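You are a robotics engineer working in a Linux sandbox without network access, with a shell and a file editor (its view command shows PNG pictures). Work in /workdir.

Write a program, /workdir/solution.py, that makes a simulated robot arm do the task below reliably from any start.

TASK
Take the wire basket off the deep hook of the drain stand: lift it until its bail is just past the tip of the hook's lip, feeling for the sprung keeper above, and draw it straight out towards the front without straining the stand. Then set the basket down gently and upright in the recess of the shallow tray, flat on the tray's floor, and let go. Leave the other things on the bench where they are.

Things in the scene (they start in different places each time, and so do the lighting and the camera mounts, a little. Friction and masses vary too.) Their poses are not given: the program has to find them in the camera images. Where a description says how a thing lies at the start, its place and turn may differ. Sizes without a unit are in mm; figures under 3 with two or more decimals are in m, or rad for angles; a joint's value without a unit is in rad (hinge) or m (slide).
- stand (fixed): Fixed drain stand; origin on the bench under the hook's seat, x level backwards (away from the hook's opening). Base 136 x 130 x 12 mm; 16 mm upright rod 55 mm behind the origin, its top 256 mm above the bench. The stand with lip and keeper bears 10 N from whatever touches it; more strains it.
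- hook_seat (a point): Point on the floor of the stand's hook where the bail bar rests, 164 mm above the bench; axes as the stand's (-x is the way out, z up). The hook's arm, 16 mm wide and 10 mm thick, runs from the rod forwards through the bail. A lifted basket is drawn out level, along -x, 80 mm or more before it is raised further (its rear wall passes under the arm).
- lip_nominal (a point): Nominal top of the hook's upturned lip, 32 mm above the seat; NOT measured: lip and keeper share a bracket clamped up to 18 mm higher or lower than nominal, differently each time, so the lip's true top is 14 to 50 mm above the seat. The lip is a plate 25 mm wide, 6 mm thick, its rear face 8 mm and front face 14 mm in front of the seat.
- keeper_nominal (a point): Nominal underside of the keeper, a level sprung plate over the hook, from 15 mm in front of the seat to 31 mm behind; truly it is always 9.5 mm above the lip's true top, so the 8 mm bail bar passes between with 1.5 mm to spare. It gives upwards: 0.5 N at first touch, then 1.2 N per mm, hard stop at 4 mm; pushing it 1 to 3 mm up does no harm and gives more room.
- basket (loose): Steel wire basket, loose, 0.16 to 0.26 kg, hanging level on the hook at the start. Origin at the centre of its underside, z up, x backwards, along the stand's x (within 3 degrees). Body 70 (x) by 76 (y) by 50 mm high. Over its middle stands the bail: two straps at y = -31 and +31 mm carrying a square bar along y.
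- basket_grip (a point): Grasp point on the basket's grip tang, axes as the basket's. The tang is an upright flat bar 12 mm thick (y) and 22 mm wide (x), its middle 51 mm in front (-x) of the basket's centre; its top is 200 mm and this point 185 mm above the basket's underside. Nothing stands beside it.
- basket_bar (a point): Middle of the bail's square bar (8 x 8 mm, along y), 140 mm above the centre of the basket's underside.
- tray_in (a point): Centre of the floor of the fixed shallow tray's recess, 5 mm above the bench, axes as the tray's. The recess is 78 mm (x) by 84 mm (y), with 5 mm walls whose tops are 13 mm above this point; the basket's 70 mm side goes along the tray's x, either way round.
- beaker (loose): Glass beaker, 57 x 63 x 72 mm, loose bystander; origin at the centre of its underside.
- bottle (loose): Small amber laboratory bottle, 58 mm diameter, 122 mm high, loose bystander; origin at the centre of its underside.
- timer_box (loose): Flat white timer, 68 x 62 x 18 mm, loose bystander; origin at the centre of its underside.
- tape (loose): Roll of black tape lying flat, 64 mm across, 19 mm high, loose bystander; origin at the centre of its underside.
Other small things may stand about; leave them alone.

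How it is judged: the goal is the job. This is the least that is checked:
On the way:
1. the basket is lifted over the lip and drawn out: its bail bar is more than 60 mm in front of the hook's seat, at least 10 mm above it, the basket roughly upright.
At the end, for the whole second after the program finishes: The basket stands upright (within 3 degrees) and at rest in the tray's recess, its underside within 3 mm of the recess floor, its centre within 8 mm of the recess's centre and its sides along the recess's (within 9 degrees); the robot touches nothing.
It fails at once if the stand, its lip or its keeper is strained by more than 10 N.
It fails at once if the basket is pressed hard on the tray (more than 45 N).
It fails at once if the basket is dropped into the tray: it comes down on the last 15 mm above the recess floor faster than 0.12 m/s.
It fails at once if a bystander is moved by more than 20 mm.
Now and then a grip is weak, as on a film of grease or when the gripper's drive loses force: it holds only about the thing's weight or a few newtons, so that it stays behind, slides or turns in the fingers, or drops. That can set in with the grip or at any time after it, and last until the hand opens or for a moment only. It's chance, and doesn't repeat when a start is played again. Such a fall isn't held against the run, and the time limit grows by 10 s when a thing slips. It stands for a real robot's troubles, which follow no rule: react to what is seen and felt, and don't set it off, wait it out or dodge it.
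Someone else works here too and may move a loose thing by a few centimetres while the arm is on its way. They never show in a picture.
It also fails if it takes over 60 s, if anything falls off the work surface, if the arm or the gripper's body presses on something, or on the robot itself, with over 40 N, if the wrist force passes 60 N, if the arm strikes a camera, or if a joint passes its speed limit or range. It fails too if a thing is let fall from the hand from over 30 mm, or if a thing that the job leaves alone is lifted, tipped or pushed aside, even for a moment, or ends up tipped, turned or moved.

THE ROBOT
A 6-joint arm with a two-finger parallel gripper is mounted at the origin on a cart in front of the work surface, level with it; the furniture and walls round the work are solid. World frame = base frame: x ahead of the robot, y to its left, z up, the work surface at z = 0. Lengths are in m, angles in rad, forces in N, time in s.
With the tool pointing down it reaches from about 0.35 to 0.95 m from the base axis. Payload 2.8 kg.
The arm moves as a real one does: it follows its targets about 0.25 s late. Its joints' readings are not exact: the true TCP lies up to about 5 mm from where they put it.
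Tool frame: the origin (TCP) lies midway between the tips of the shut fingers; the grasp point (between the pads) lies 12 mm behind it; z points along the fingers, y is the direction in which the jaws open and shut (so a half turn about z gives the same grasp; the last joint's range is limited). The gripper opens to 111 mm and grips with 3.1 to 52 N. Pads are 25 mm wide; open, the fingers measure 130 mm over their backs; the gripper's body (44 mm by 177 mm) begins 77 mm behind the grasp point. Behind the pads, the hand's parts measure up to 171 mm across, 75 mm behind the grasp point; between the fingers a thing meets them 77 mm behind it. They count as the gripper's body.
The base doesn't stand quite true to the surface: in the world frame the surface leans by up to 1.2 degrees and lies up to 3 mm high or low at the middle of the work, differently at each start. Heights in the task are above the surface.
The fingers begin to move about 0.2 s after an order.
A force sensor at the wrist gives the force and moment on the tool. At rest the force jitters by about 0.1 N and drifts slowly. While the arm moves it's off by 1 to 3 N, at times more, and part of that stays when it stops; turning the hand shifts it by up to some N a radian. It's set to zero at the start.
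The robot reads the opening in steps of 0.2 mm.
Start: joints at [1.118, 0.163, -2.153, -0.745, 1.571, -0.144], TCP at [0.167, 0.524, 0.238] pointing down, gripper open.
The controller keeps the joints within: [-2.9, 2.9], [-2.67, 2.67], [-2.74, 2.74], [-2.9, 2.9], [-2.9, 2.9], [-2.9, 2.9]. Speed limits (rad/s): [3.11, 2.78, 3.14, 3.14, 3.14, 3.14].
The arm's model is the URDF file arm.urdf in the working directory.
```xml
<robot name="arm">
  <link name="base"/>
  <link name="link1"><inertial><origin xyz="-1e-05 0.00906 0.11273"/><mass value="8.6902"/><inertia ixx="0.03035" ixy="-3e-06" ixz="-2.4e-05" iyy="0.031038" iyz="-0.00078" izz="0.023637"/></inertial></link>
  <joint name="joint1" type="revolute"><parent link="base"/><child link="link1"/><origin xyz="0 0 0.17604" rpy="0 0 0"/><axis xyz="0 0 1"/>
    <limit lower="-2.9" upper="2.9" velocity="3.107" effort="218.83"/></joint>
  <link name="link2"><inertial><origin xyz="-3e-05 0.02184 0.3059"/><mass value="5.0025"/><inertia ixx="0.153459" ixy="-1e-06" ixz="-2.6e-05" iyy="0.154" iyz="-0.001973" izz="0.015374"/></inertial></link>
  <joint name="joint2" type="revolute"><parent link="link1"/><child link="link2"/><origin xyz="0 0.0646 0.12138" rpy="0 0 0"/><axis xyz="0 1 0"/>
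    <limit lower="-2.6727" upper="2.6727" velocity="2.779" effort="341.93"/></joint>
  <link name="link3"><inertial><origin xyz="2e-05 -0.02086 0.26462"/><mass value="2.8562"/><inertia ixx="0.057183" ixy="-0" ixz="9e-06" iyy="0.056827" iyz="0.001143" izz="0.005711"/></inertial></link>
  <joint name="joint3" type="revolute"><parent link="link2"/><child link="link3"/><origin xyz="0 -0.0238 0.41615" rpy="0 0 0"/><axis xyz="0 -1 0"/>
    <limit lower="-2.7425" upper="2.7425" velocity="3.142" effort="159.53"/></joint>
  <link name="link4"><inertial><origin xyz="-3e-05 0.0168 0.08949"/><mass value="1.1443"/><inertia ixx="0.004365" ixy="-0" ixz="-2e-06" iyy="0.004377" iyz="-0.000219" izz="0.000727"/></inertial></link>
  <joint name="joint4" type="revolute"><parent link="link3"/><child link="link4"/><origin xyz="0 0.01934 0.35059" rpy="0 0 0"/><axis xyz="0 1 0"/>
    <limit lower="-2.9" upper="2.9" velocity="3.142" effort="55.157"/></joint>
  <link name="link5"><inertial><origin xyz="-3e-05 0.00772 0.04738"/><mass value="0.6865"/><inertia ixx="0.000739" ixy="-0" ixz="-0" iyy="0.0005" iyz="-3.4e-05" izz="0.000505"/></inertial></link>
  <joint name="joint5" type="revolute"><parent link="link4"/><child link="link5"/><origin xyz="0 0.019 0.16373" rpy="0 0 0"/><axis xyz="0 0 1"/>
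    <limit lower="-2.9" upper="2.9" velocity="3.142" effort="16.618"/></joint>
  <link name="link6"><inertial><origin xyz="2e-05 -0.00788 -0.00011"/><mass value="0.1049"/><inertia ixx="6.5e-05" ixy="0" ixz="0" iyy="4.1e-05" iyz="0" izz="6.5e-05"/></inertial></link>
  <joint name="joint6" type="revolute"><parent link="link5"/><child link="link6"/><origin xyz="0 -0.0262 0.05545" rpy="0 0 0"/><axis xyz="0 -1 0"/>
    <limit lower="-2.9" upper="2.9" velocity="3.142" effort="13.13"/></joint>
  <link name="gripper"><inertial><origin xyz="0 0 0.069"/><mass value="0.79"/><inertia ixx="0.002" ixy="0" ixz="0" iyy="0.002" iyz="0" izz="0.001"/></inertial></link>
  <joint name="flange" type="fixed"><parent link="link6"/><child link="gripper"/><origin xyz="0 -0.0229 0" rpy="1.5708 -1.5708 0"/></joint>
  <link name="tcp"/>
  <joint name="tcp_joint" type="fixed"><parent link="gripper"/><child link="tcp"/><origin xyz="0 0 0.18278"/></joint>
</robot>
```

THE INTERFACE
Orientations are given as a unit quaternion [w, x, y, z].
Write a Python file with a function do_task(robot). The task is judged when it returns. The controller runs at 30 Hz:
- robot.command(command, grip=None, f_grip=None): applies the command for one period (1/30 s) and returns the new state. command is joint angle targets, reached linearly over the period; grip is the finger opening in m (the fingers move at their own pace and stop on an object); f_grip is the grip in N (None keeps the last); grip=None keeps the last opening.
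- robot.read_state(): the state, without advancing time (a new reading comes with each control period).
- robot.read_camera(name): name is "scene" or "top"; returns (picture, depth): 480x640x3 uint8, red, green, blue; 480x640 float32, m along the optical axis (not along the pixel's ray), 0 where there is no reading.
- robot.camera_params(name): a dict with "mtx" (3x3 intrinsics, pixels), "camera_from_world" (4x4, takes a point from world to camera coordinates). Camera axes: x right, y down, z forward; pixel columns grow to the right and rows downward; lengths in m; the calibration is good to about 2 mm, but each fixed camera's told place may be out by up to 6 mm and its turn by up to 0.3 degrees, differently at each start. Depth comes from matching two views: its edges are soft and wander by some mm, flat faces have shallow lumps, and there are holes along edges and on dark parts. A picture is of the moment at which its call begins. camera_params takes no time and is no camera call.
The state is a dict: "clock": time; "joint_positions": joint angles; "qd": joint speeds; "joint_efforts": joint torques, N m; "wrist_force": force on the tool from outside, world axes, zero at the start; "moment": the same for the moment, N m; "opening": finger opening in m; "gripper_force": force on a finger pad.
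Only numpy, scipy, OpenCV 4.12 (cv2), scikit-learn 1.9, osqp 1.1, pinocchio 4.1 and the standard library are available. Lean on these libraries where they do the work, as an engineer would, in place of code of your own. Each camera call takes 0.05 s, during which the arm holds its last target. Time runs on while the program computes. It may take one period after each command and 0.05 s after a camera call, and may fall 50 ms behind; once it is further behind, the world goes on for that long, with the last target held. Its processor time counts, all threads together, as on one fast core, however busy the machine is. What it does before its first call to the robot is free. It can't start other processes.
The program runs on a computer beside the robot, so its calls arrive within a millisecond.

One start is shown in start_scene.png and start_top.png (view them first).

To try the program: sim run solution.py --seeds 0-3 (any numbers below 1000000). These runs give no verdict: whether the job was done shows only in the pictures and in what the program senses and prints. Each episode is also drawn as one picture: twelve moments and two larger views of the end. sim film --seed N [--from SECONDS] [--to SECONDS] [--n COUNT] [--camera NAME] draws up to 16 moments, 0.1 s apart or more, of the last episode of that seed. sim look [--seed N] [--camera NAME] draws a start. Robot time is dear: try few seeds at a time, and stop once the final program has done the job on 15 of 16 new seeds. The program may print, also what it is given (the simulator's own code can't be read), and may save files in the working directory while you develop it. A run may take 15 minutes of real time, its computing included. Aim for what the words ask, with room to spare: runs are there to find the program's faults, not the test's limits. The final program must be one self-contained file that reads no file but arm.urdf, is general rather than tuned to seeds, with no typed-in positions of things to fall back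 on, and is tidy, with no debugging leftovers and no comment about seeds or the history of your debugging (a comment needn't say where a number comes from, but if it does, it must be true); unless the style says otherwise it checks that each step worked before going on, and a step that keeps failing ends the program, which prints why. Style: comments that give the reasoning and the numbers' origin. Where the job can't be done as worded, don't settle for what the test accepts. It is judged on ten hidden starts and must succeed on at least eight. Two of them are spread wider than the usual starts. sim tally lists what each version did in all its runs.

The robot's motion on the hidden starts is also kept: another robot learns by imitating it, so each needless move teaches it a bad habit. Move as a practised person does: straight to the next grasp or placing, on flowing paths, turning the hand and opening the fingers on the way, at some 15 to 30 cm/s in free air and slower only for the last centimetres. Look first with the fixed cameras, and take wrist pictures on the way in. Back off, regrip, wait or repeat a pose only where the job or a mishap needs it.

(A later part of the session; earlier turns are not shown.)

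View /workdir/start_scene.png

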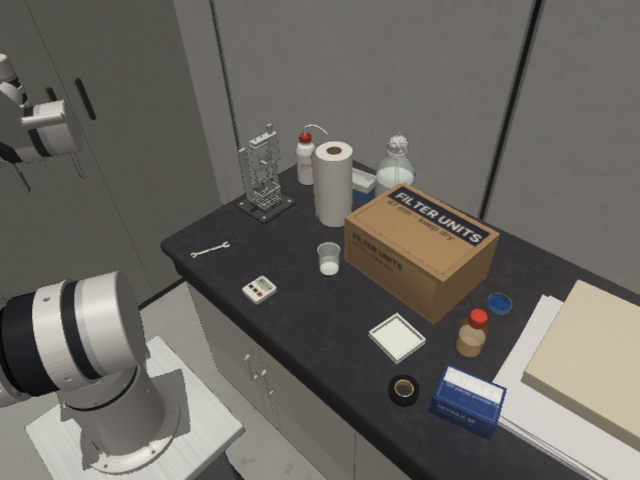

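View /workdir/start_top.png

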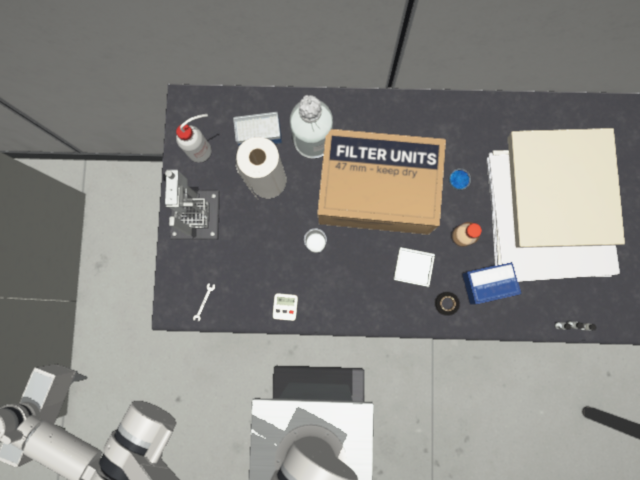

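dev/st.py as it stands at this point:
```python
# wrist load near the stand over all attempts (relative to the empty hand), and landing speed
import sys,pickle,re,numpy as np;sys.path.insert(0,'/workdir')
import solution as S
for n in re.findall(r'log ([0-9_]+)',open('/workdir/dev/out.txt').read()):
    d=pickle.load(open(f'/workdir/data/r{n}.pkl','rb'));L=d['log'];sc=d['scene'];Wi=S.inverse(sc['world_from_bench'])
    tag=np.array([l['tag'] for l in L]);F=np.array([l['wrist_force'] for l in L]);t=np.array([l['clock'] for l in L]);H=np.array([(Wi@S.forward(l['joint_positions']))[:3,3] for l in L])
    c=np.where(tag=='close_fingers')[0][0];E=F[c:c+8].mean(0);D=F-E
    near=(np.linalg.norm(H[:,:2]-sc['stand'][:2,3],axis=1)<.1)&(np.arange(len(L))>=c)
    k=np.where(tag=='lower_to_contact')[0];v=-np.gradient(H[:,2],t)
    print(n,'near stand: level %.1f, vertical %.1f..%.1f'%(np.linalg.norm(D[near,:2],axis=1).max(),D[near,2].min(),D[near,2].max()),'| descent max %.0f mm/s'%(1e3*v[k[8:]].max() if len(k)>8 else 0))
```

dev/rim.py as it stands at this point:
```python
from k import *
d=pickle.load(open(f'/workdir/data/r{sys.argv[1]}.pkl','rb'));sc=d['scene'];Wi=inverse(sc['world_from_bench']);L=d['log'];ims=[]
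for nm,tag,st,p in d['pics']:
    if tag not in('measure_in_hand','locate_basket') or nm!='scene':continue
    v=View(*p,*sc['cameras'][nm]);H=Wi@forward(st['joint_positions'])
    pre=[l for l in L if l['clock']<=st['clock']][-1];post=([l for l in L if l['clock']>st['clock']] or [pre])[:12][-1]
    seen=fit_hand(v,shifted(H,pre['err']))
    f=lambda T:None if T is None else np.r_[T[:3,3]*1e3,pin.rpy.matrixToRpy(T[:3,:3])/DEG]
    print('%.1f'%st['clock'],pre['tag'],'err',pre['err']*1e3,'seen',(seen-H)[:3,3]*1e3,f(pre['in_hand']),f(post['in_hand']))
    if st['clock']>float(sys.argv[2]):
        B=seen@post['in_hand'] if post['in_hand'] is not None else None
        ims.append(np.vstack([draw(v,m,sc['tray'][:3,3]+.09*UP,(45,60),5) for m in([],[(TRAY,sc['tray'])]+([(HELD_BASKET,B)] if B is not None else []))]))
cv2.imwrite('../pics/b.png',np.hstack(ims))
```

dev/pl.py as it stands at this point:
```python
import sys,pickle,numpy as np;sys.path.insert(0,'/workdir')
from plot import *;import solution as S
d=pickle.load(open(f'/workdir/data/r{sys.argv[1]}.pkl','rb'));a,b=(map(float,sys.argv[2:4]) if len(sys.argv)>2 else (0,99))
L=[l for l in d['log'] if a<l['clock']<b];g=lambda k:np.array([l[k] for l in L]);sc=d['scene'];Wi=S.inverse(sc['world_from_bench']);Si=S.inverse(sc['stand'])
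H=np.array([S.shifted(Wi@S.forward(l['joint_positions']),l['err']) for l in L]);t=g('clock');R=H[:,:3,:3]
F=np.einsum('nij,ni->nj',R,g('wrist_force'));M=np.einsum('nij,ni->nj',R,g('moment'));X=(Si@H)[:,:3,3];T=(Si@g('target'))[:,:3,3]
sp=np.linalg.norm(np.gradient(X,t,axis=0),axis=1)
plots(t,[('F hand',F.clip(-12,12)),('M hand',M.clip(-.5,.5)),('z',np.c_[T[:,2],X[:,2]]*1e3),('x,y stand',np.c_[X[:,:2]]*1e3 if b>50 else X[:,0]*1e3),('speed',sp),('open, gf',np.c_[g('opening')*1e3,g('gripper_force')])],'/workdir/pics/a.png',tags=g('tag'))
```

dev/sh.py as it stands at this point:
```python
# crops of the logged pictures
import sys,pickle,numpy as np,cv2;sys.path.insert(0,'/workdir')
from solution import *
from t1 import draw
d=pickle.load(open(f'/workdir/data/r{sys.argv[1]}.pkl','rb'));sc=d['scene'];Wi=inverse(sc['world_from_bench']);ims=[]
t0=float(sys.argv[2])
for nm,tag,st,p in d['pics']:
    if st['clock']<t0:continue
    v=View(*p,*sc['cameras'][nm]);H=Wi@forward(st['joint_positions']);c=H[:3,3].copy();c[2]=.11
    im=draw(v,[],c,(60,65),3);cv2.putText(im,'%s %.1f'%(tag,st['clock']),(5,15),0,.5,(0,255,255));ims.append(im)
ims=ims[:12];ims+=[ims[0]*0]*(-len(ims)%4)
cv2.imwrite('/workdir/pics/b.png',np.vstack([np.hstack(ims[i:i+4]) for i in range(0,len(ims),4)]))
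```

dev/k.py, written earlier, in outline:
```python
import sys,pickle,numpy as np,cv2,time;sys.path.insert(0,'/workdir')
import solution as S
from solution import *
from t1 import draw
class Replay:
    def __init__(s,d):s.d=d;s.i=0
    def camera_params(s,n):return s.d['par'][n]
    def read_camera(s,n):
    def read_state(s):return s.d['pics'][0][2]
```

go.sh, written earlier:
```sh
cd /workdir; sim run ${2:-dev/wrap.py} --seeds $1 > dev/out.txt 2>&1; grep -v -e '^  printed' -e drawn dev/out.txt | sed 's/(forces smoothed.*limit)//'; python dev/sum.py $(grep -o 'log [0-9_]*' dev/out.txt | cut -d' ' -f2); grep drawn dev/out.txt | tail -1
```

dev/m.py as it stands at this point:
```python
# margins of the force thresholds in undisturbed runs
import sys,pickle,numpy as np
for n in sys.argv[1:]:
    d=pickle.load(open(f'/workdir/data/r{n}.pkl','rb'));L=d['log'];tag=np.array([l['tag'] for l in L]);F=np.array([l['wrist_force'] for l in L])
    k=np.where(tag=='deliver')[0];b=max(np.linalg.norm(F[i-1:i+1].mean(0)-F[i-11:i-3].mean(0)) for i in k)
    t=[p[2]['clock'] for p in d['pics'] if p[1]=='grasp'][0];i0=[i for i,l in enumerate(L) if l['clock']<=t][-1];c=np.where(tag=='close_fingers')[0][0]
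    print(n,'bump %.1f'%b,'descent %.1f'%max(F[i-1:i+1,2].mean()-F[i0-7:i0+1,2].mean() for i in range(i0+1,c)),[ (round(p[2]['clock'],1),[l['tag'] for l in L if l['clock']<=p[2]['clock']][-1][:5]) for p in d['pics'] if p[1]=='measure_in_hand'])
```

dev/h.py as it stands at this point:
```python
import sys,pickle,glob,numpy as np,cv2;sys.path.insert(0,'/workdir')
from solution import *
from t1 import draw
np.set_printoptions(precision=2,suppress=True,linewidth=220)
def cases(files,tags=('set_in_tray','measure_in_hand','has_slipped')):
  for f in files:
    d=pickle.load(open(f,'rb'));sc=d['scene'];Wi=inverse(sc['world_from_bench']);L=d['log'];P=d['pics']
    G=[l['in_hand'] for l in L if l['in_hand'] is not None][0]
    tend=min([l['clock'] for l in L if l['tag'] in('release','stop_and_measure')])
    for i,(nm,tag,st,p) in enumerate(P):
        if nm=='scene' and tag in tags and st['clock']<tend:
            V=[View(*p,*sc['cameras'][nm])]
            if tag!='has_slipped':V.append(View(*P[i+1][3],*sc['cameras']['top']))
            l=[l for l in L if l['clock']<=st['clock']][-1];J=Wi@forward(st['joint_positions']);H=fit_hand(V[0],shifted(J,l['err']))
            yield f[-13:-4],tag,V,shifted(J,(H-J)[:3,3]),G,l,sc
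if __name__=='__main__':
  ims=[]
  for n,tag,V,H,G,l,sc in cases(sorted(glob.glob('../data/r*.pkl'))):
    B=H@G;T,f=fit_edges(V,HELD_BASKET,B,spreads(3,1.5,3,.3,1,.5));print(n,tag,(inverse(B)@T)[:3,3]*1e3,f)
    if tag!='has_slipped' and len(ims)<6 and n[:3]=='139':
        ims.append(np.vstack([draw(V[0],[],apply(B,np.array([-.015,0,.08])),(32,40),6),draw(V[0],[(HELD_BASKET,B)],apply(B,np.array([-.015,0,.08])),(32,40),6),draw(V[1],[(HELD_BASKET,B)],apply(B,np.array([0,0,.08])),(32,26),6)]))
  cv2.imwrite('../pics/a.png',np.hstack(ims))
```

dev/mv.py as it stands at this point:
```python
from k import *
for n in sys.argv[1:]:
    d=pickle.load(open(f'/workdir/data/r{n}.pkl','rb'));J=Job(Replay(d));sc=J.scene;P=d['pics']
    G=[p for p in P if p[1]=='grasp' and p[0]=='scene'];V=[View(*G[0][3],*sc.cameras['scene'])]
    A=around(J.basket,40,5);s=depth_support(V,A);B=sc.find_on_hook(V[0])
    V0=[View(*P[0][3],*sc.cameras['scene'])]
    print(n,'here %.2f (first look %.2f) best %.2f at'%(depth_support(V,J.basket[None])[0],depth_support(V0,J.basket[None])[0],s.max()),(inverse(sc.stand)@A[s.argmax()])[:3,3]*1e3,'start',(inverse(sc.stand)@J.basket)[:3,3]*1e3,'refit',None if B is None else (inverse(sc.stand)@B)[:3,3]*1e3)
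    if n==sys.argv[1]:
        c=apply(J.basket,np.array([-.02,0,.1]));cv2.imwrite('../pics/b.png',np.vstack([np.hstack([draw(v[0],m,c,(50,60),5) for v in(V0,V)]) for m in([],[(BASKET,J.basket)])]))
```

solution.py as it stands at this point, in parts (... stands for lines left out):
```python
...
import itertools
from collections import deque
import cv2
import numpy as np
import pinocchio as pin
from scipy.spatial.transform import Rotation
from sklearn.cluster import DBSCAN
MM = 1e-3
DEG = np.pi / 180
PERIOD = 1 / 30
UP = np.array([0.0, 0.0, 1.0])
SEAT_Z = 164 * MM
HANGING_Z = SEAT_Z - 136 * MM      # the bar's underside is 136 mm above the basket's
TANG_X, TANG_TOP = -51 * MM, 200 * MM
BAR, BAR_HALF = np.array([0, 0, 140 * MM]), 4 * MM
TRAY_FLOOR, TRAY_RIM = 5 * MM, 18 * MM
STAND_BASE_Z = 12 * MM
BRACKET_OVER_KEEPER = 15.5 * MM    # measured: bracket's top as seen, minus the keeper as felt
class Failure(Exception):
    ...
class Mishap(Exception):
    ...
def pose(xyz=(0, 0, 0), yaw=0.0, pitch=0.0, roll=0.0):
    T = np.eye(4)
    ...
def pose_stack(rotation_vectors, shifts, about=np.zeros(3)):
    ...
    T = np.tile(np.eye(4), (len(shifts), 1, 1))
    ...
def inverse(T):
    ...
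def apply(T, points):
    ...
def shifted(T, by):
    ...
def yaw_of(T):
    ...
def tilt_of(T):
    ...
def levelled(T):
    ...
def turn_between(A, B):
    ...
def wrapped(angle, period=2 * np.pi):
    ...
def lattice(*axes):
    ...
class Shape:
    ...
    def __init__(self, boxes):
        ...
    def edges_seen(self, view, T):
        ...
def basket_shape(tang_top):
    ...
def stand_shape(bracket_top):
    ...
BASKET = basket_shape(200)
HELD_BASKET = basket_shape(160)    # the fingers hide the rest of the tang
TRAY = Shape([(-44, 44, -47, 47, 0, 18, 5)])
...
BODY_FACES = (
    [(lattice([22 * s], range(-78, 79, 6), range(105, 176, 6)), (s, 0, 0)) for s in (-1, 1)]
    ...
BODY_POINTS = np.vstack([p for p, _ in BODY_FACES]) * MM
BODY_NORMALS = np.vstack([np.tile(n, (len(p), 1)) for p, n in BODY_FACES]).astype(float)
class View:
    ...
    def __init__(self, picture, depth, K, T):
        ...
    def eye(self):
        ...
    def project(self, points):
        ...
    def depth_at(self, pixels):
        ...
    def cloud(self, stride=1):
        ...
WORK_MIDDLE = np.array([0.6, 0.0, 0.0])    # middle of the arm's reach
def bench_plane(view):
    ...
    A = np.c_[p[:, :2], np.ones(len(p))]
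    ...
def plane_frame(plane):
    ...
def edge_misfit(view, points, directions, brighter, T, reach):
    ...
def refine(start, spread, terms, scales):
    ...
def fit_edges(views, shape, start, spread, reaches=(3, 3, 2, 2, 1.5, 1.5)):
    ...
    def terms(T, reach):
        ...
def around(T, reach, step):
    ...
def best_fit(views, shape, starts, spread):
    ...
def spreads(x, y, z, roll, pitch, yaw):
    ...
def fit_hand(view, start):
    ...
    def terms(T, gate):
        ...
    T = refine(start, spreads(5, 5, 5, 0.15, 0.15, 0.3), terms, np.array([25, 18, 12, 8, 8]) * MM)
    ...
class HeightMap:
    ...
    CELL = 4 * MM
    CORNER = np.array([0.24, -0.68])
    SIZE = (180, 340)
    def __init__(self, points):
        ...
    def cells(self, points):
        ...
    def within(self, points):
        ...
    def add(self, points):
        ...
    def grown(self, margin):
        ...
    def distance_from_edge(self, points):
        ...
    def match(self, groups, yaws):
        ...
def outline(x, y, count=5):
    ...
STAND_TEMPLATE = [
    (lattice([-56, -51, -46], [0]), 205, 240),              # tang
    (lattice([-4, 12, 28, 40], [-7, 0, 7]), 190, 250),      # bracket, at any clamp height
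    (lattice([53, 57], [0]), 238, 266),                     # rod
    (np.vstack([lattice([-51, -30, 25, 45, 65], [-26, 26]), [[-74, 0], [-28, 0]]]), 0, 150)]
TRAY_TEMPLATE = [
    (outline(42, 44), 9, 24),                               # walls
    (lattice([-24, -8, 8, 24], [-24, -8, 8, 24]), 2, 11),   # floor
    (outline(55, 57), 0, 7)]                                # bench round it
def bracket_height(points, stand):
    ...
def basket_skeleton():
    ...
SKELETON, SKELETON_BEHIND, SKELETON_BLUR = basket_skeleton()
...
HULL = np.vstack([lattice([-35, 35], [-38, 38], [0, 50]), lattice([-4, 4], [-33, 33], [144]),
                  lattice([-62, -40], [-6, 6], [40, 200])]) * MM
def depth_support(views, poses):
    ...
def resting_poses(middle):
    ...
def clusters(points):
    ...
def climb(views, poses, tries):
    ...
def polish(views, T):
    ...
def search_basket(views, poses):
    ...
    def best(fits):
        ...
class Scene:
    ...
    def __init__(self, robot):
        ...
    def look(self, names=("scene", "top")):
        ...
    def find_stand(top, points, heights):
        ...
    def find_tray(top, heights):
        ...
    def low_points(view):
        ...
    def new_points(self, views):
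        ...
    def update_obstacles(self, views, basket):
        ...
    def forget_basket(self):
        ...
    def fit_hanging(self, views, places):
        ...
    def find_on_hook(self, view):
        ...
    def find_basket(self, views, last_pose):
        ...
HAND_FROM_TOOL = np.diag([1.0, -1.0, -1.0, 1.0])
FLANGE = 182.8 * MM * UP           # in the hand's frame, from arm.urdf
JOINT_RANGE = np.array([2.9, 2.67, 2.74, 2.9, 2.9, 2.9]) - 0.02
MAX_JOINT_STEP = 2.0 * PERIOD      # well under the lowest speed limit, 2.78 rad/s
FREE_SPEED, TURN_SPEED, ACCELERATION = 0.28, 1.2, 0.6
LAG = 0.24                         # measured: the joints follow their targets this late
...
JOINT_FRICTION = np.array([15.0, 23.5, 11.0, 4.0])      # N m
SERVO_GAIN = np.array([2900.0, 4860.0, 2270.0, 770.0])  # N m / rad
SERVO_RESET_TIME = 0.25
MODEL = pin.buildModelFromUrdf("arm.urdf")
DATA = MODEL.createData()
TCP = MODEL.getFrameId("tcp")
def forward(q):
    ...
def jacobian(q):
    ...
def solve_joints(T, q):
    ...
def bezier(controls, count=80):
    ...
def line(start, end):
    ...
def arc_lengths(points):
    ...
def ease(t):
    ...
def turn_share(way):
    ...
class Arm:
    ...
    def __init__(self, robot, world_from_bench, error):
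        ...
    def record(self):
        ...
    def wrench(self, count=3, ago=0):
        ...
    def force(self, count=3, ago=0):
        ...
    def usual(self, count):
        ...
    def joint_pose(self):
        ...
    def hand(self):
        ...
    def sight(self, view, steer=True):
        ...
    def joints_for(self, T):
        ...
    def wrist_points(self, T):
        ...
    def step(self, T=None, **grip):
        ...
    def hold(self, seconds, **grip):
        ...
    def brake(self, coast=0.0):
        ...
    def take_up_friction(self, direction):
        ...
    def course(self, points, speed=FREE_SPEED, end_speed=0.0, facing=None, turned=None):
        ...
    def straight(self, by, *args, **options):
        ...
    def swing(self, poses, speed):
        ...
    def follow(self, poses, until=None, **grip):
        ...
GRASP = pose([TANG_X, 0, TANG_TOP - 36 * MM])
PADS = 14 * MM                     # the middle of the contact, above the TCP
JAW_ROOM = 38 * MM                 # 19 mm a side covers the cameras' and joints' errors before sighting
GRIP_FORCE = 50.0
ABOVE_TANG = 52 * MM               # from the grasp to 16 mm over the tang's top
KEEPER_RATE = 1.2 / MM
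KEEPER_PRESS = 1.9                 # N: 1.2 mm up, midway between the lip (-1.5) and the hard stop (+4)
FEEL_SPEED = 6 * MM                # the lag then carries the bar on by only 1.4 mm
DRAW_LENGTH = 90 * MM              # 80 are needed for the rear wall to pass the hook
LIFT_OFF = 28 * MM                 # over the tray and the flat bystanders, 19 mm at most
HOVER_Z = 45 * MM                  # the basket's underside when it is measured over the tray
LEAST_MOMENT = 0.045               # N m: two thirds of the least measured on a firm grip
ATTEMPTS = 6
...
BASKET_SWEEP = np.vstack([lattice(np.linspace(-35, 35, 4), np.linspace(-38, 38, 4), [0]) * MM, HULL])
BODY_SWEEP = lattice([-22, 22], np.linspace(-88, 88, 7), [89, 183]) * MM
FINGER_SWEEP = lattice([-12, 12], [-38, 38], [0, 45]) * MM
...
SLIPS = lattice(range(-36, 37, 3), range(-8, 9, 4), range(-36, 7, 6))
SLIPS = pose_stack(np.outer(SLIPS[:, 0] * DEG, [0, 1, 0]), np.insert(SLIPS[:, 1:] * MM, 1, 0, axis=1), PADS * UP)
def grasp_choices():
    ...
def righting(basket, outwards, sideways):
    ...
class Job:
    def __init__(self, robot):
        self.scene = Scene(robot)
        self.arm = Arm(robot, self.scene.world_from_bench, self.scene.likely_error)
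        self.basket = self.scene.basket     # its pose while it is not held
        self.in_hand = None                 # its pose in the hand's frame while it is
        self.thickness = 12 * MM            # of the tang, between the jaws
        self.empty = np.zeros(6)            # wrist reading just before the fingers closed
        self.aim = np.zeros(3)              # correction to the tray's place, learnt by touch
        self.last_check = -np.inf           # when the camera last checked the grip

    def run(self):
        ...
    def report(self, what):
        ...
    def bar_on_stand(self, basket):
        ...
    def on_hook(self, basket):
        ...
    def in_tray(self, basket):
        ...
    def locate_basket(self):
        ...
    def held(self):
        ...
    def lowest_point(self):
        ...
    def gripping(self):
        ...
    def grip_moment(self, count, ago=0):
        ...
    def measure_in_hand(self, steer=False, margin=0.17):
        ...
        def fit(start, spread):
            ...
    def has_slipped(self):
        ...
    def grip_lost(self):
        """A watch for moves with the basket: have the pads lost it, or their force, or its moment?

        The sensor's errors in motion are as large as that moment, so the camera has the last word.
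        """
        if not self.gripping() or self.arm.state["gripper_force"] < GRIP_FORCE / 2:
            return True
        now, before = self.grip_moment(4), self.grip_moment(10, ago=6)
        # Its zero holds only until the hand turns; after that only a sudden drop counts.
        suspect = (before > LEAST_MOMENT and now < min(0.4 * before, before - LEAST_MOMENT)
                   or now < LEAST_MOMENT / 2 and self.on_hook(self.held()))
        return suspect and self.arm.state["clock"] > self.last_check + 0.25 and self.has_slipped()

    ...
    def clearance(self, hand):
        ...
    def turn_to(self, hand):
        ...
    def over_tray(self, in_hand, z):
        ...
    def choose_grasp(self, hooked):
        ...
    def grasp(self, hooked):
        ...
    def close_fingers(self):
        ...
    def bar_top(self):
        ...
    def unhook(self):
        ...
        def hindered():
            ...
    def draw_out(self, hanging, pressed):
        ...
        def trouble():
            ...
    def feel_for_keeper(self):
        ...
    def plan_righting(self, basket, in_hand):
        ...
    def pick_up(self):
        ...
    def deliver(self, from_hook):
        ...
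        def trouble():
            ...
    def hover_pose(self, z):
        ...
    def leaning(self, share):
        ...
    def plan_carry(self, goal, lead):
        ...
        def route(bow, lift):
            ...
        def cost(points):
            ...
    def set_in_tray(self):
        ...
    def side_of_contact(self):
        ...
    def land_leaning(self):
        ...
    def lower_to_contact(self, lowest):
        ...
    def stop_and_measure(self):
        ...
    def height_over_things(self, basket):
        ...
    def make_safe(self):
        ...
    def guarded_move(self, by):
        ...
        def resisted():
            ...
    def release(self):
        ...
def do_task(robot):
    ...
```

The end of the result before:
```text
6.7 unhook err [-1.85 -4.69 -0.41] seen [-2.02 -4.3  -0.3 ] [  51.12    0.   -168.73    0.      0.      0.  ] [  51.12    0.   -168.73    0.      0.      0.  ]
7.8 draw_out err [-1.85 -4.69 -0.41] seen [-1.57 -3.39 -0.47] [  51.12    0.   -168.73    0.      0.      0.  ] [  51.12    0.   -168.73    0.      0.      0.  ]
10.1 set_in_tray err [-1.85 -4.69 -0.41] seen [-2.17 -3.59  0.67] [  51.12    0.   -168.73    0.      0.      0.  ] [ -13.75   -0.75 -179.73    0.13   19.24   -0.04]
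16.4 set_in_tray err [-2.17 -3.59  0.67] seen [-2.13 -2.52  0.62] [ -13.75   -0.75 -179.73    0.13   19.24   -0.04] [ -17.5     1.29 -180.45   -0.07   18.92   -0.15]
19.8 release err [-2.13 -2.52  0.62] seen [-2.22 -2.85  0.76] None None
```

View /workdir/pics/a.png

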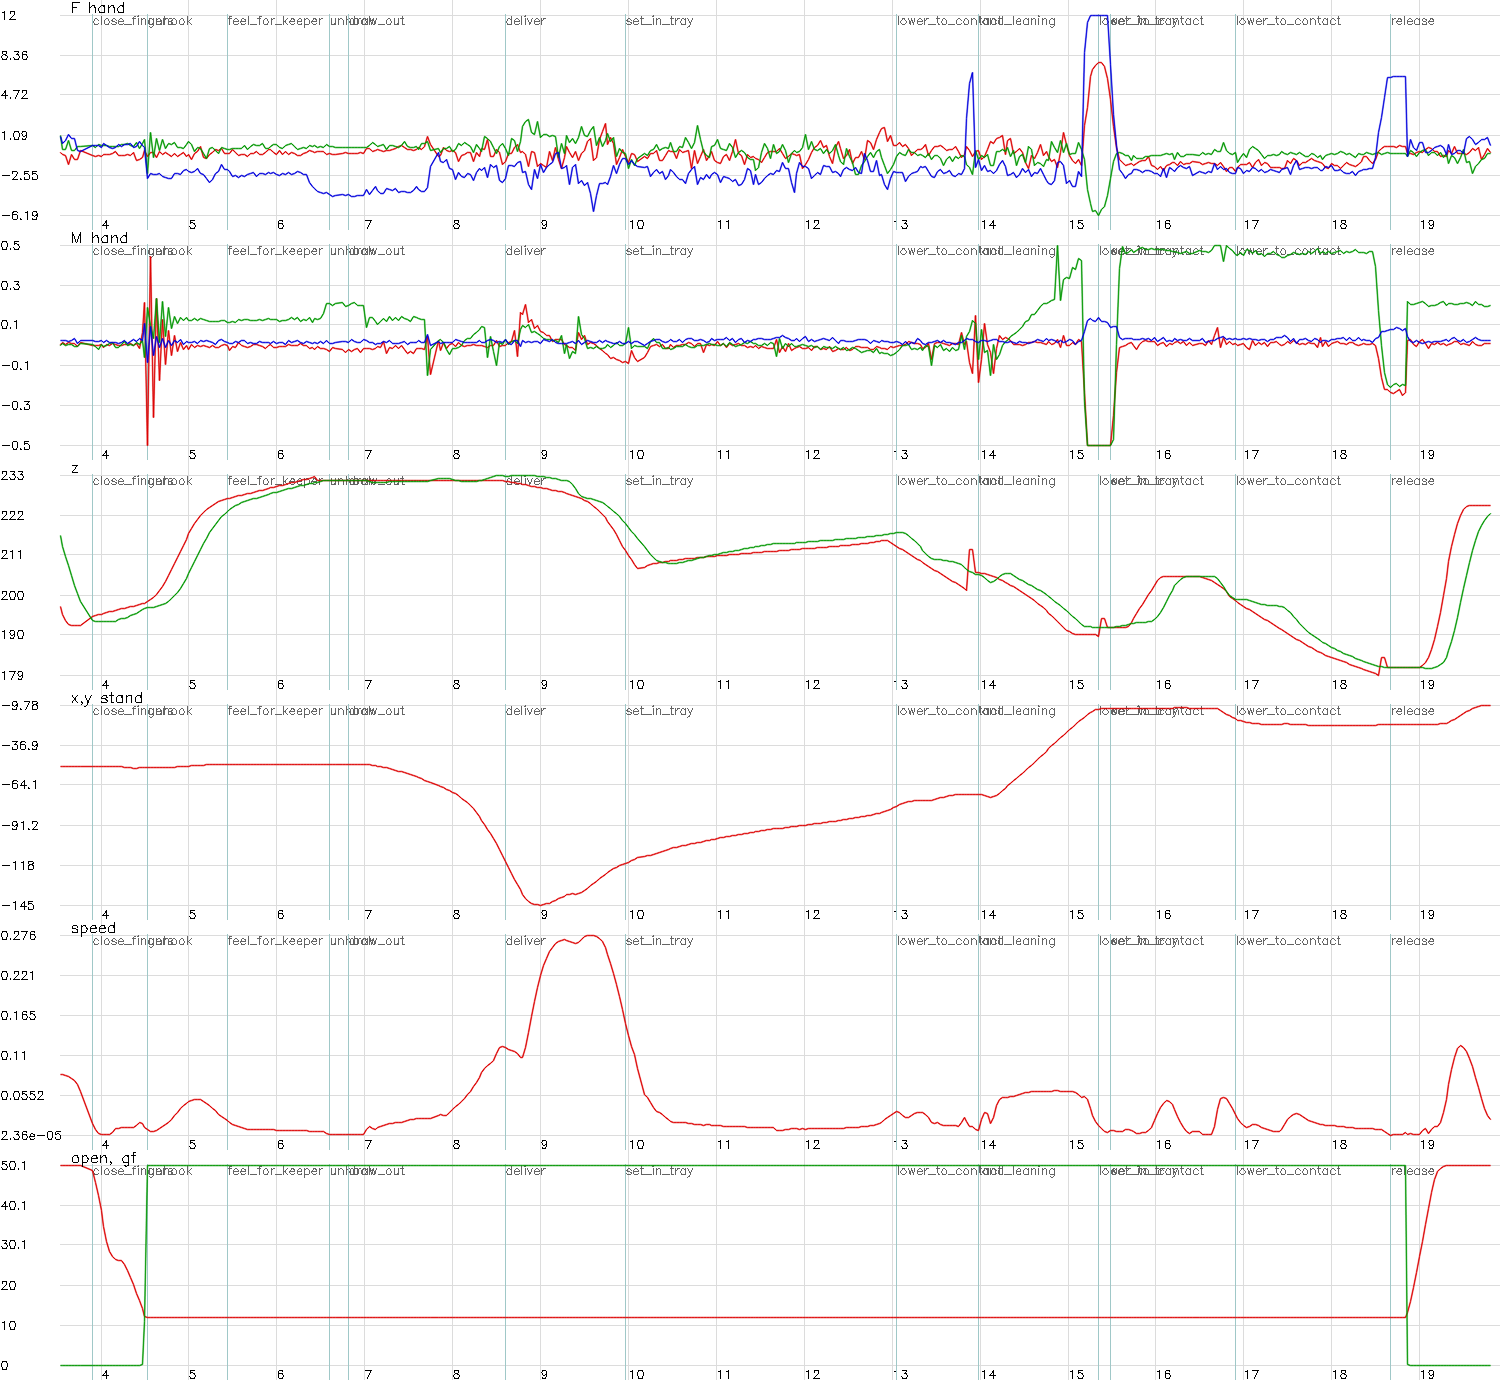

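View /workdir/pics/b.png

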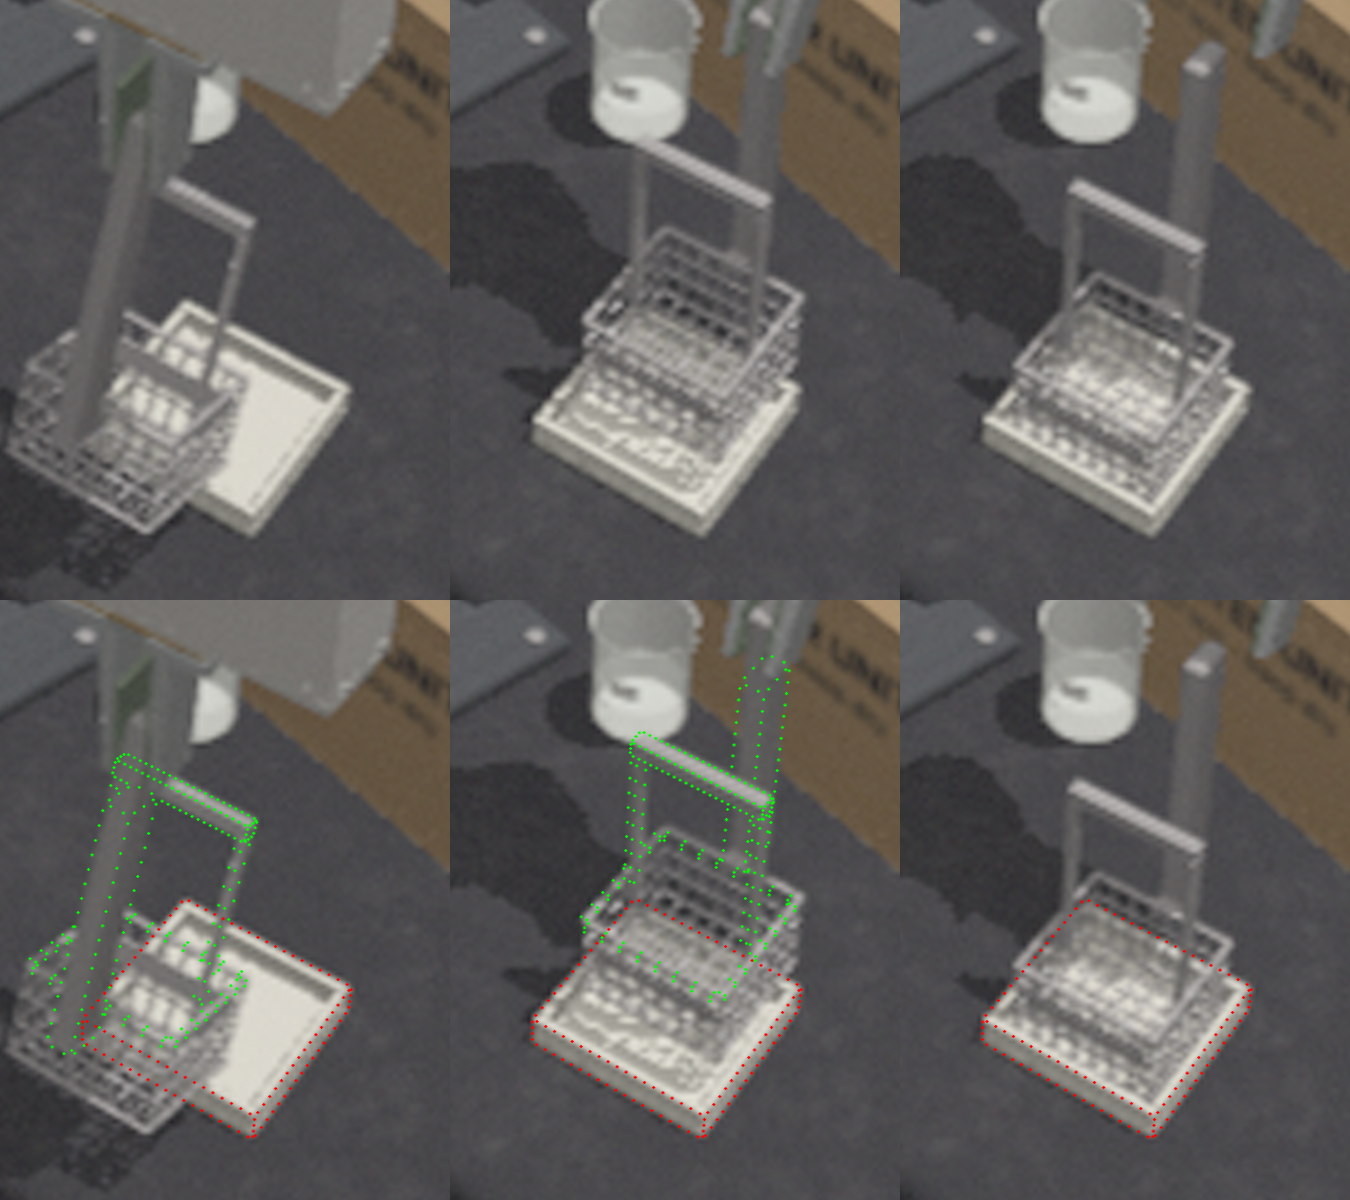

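```bash
cd /workdir && python - <<'E'
s=open('solution.py').read()
def rep(a,b):
    global s
    assert s.count(a)==1,a
    s=s.replace(a,b)
rep('''        return suspect and self.arm.state["clock"] > self.last_check + 0.25 and self.has_slipped()
''','''        if not (suspect or self.in_doubt) or self.arm.state["clock"] < self.last_check + 0.25:
            return False
        # A swing that has only begun does not show yet, so each suspicion gets a second picture.
        slipped = self.has_slipped()
        self.in_doubt = suspect and not slipped
        return slipped
''')
rep('''        self.last_check = -np.inf           # when the camera last checked the grip
''','''        self.last_check = -np.inf           # when the camera last checked the grip
        self.in_doubt = False               # whether that check left a suspected slip unconfirmed
''')
open('solution.py','w').write(s)
E
md5sum solution.py; bash dev/go.sh 400-405 | grep -v 'close: up'; python dev/st.py
```

```text
e9648c396ceb3f5254dbf293837ed6bb  solution.py
seed 400: ran (15.36 s, 0.41 s of it while the program computed)
  peaks : {'wrist_N': 11.17, 'joint_speed': 0.24}
    The basket stands in the tray.
    final (mm) [-1.5 -0.   3.7] tilt 0.1 yaw -0.3 | stand [0.51 0.17] 2 keeper 216 tray [ 0.48 -0.1 ] -28
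    log 16069_654
seed 401: ran (14.58 s, 0.32 s of it while the program computed)
  peaks : {'wrist_N': 10.28, 'joint_speed': 0.2}
    The basket stands in the tray.
    final (mm) [-2.7  1.1  6.1] tilt 0.7 yaw -0.8 | stand [0.62 0.28] 18 keeper 207 tray [ 0.44 -0.05] -20
    log 16075_651
seed 402: ran (20.77 s, 0.38 s of it while the program computed)
  peaks : {'wrist_N': 5.67, 'joint_speed': 0.25}
    4.8 s: the basket slipped or caught on the way up
    9.9 s: the basket slipped or caught on the way up
    Stopped: the tray is out of the arm's reach
    final (mm) [ -18.7 -508.7   28. ] tilt 0.0 yaw 21.9 | stand [0.6  0.34] -0 keeper 202 tray [ 0.41 -0.14] -20
    log 16089_650
seed 403: ran (14.59 s, 0.36 s of it while the program computed)
  peaks : {'wrist_N': 7.89, 'joint_speed': 0.22}
    The basket stands in the tray.
    final (mm) [ 1.7 -0.8  6.5] tilt 0.4 yaw -0.8 | stand [0.6  0.31] 19 keeper 186 tray [ 0.41 -0.1 ] -8
    log 16069_653
seed 404: ran (14.98 s, 0.38 s of it while the program computed)
  peaks : {'wrist_N': 12.44, 'joint_speed': 0.24}
    The basket stands in the tray.
    final (mm) [ 1.2 -1.   3.6] tilt 0.2 yaw 0.1 | stand [0.58 0.12] 7 keeper 190 tray [ 0.49 -0.17] 10
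    log 16095_687
seed 405: ran (15.14 s, 0.38 s of it while the program computed)
  peaks : {'wrist_N': 13.6, 'joint_speed': 0.21}
    The basket stands in the tray.
    final (mm) [-0.5 -1.   2.3] tilt 0.4 yaw -0.2 | stand [0.62 0.25] 19 keeper 193 tray [ 0.43 -0.19] 9
    log 16097_690
6 run
16089_650 early slip
seed 405 drawn, picture: /workdir/pics/film_91_405.png
16069_654 near stand: level 1.4, vertical -4.6..0.3 | descent max 17 mm/s
16075_651 near stand: level 2.9, vertical -5.1..0.5 | descent max 16 mm/s
16089_650 near stand: level 5.1, vertical -5.2..5.4 | descent max 0 mm/s
16069_653 near stand: level 4.9, vertical -4.9..2.3 | descent max 16 mm/s
16095_687 near stand: level 1.7, vertical -4.9..0.2 | descent max 22 mm/s
16097_690 near stand: level 1.8, vertical -4.2..0.4 | descent max 17 mm/s
```

```bash
cd /workdir/dev && python rim.py 16089_650 3; python pl.py 16089_650 3.5 21; python sh.py 16089_650 4; python - <<'E'
from k import *
d=pickle.load(open('../data/r16089_650.pkl','rb'));J=Job(Replay(d));l=d['log'][-1];J.arm.q=l['cmd'];J.arm.target=l['target'];print(l['cmd'],l['tag'],l['in_hand'])
ih=[l['in_hand'] for l in d['log'] if l['in_hand'] is not None][-1]
import solution as S
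S.JOINT_RANGE=np.ones(6)*9
for yaw in (0,np.pi):
    T=J.scene.tray@pose(.045*UP,yaw)@inverse(ih);print(T[:3,3],J.arm.joints_for(T))
E
```

View /workdir/pics/a.png

View /workdir/pics/b.png

```text
4.7 unhook err [ 1.06 -2.41  0.66] seen [-1.26 -3.25 -0.93] [  52.03    0.   -167.95    0.     -0.      0.  ] [  52.03    0.   -167.95    0.     -0.      0.  ]
5.2 stop_and_measure err [ 1.06 -2.41  0.66] seen [-0.76 -2.88 -0.17] [  52.03    0.   -167.95    0.     -0.      0.  ] [  23.65   -0.16 -171.9    -0.08   10.73    0.21]
7.3 release err [ 1.06 -2.41  0.66] seen [-0.12 -2.71 -0.32] None None
9.8 unhook err [-0.12 -2.27 -0.46] seen [-1.65 -2.45 -0.56] [  52.51    0.   -167.89    0.     -0.      0.  ] [  52.51    0.   -167.89    0.     -0.      0.  ]
10.3 stop_and_measure err [-0.12 -2.27 -0.46] seen [-1.09 -2.4  -0.16] [  52.51    0.   -167.89    0.     -0.      0.  ] None
11.6 release err [-0.12 -2.27 -0.46] seen [-0.4  -1.97 -1.22] None None
15.6 unhook err [-0.55 -1.88 -0.56] seen [-2.33 -1.83  0.67] [  52.25    0.   -167.8     0.     -0.      0.  ] [  52.25    0.   -167.8     0.     -0.      0.  ]
19.4 set_in_tray err [-0.55 -1.88 -0.56] seen [ 1.31 -4.69 -0.47] [  52.25    0.   -167.8     0.     -0.      0.  ] [  52.25    0.   -167.8     0.     -0.      0.  ]
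[-0.53 -0.18 -2.64 -0.91  1.56 -0.19] set_in_tray [[ 1.   -0.    0.    0.05]
 [ 0.    1.    0.    0.  ]
 [ 0.    0.    1.   -0.17]
 [ 0.    0.    0.    1.  ]]
[ 0.46 -0.16  0.21] [-0.49  0.07 -2.39 -0.9   1.56 -3.29]
[ 0.36 -0.12  0.21] [-0.54 -0.2  -2.63 -0.88  1.56 -0.19]
```

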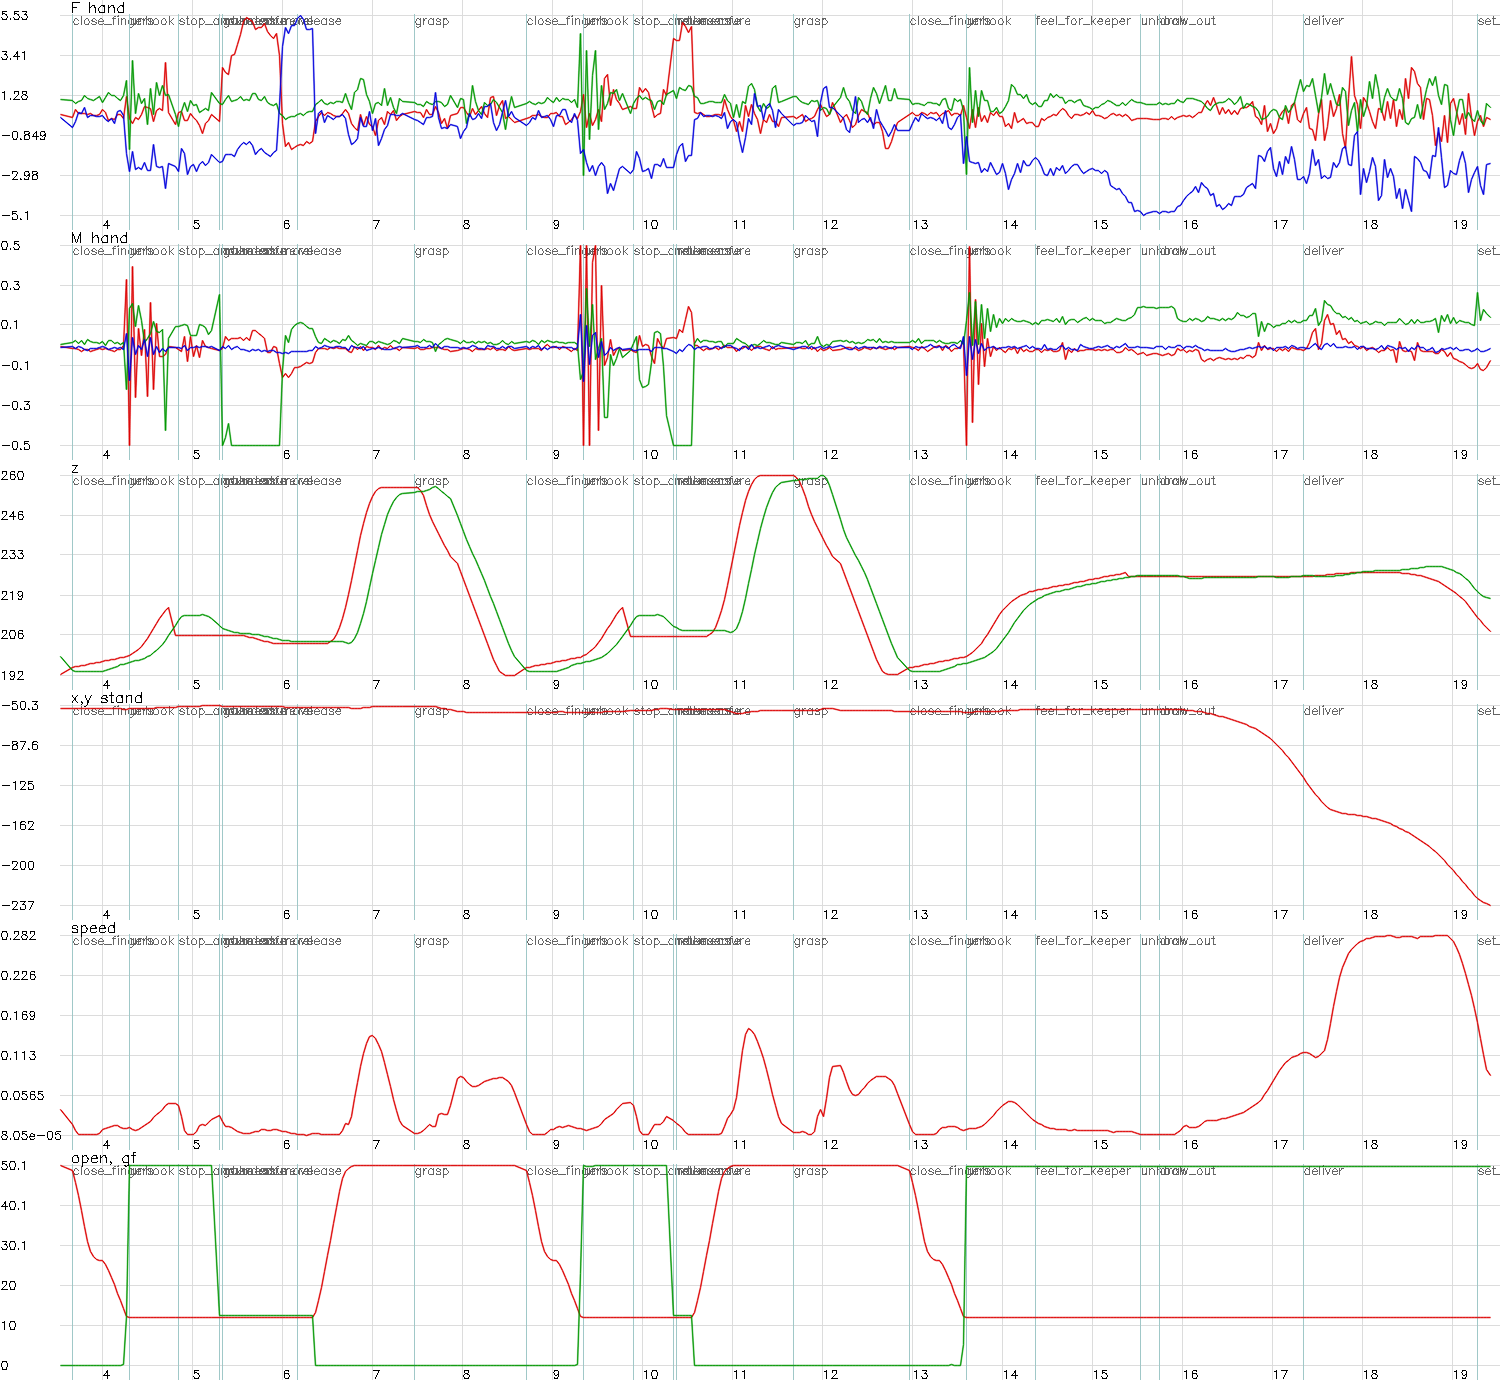

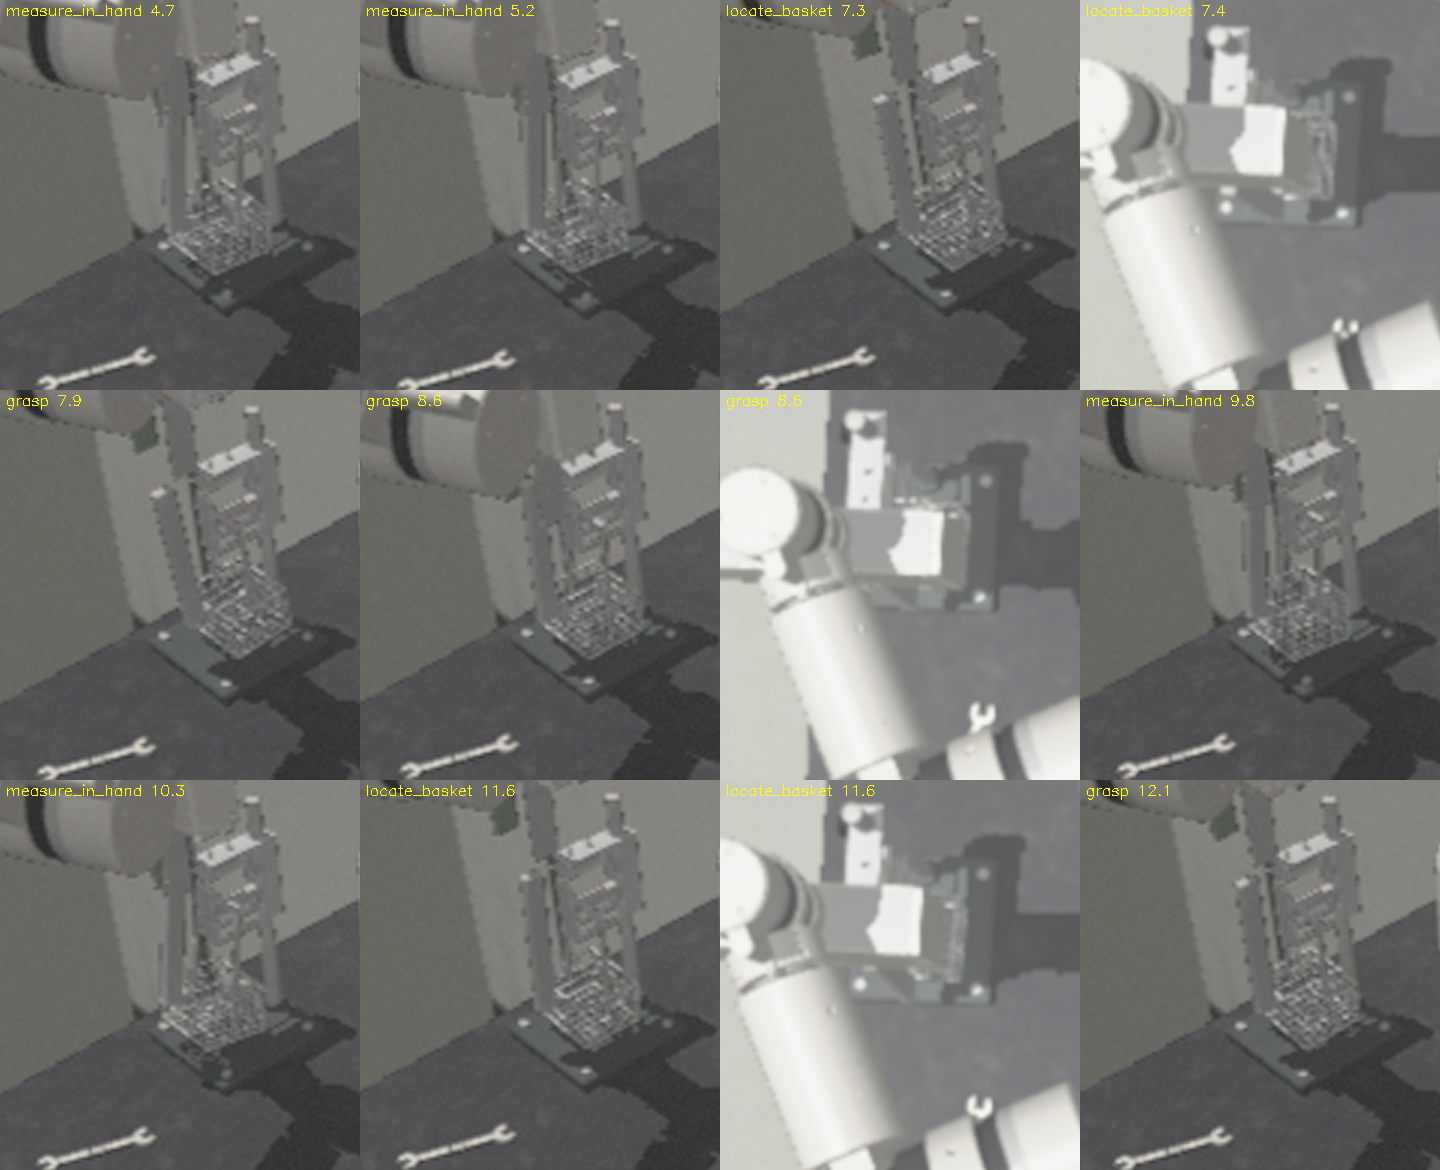

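```bash
cd /workdir/dev && cat > mh.py <<'E'
# replay the in-hand measurements over the tray
from k import *
import glob
class One:
    def __init__(s,p):s.p=p
    def read_camera(s,n):return s.p
def replay(n,tags=('set_in_tray',)):
    d=pickle.load(open(f'/workdir/data/r{n}.pkl','rb'));J=Job(Replay(d));L=d['log']
    for nm,tag,st,p in d['pics']:
        if tag!='measure_in_hand':continue
        pre=[l for l in L if l['clock']<=st['clock']][-1]
        if pre['tag'] not in tags:continue
        J.scene.robot=One(p);a=J.arm;a.state=pre;a.error=pre['err'].copy();a.error_applied=pre['err'].copy();a.target=pre['target'];a.q=pre['cmd'];J.in_hand=pre['in_hand']
        yield J,View(*p,*J.scene.cameras['scene']),pre
f=lambda T:np.r_[T[:3,3]*1e3,pin.rpy.matrixToRpy(T[:3,:3])/DEG]
if __name__=='__main__':
  for J,v,pre in replay(sys.argv[1]):
    m=J.measure_in_hand();H=J.arm.sight(v,False);print(f(J.in_hand),f(m),(H-J.arm.joint_pose())[:3,3]*1e3)
    for T in(J.in_hand,m):
        B,fo=fit_edges([v],HELD_BASKET,H@T,spreads(2.5,1,2,.3,1,.5));print(fo,depth_support([v],B[None]),f(inverse(H)@B))
    cv2.imwrite('../pics/b.png',np.hstack([draw(v,k,H[:3,3]-.06*UP,(60,90),4) for k in([],[(HELD_BASKET,H@J.in_hand)],[(HELD_BASKET,H@m)])]))
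E
python mh.py 16089_650
```

View /workdir/pics/b.png

```text
[  52.25    0.   -167.8     0.     -0.      0.  ] [  41.55    1.25 -171.31    0.04    3.41   -0.07] [ 1.31 -4.69 -0.47]
0.2587096973909435 [0.41] [  51.88    0.18 -167.69   -0.07   -1.27    0.02]
0.3584500463083416 [0.48] [  41.2     2.04 -170.21   -0.03    3.46   -0.34]
```

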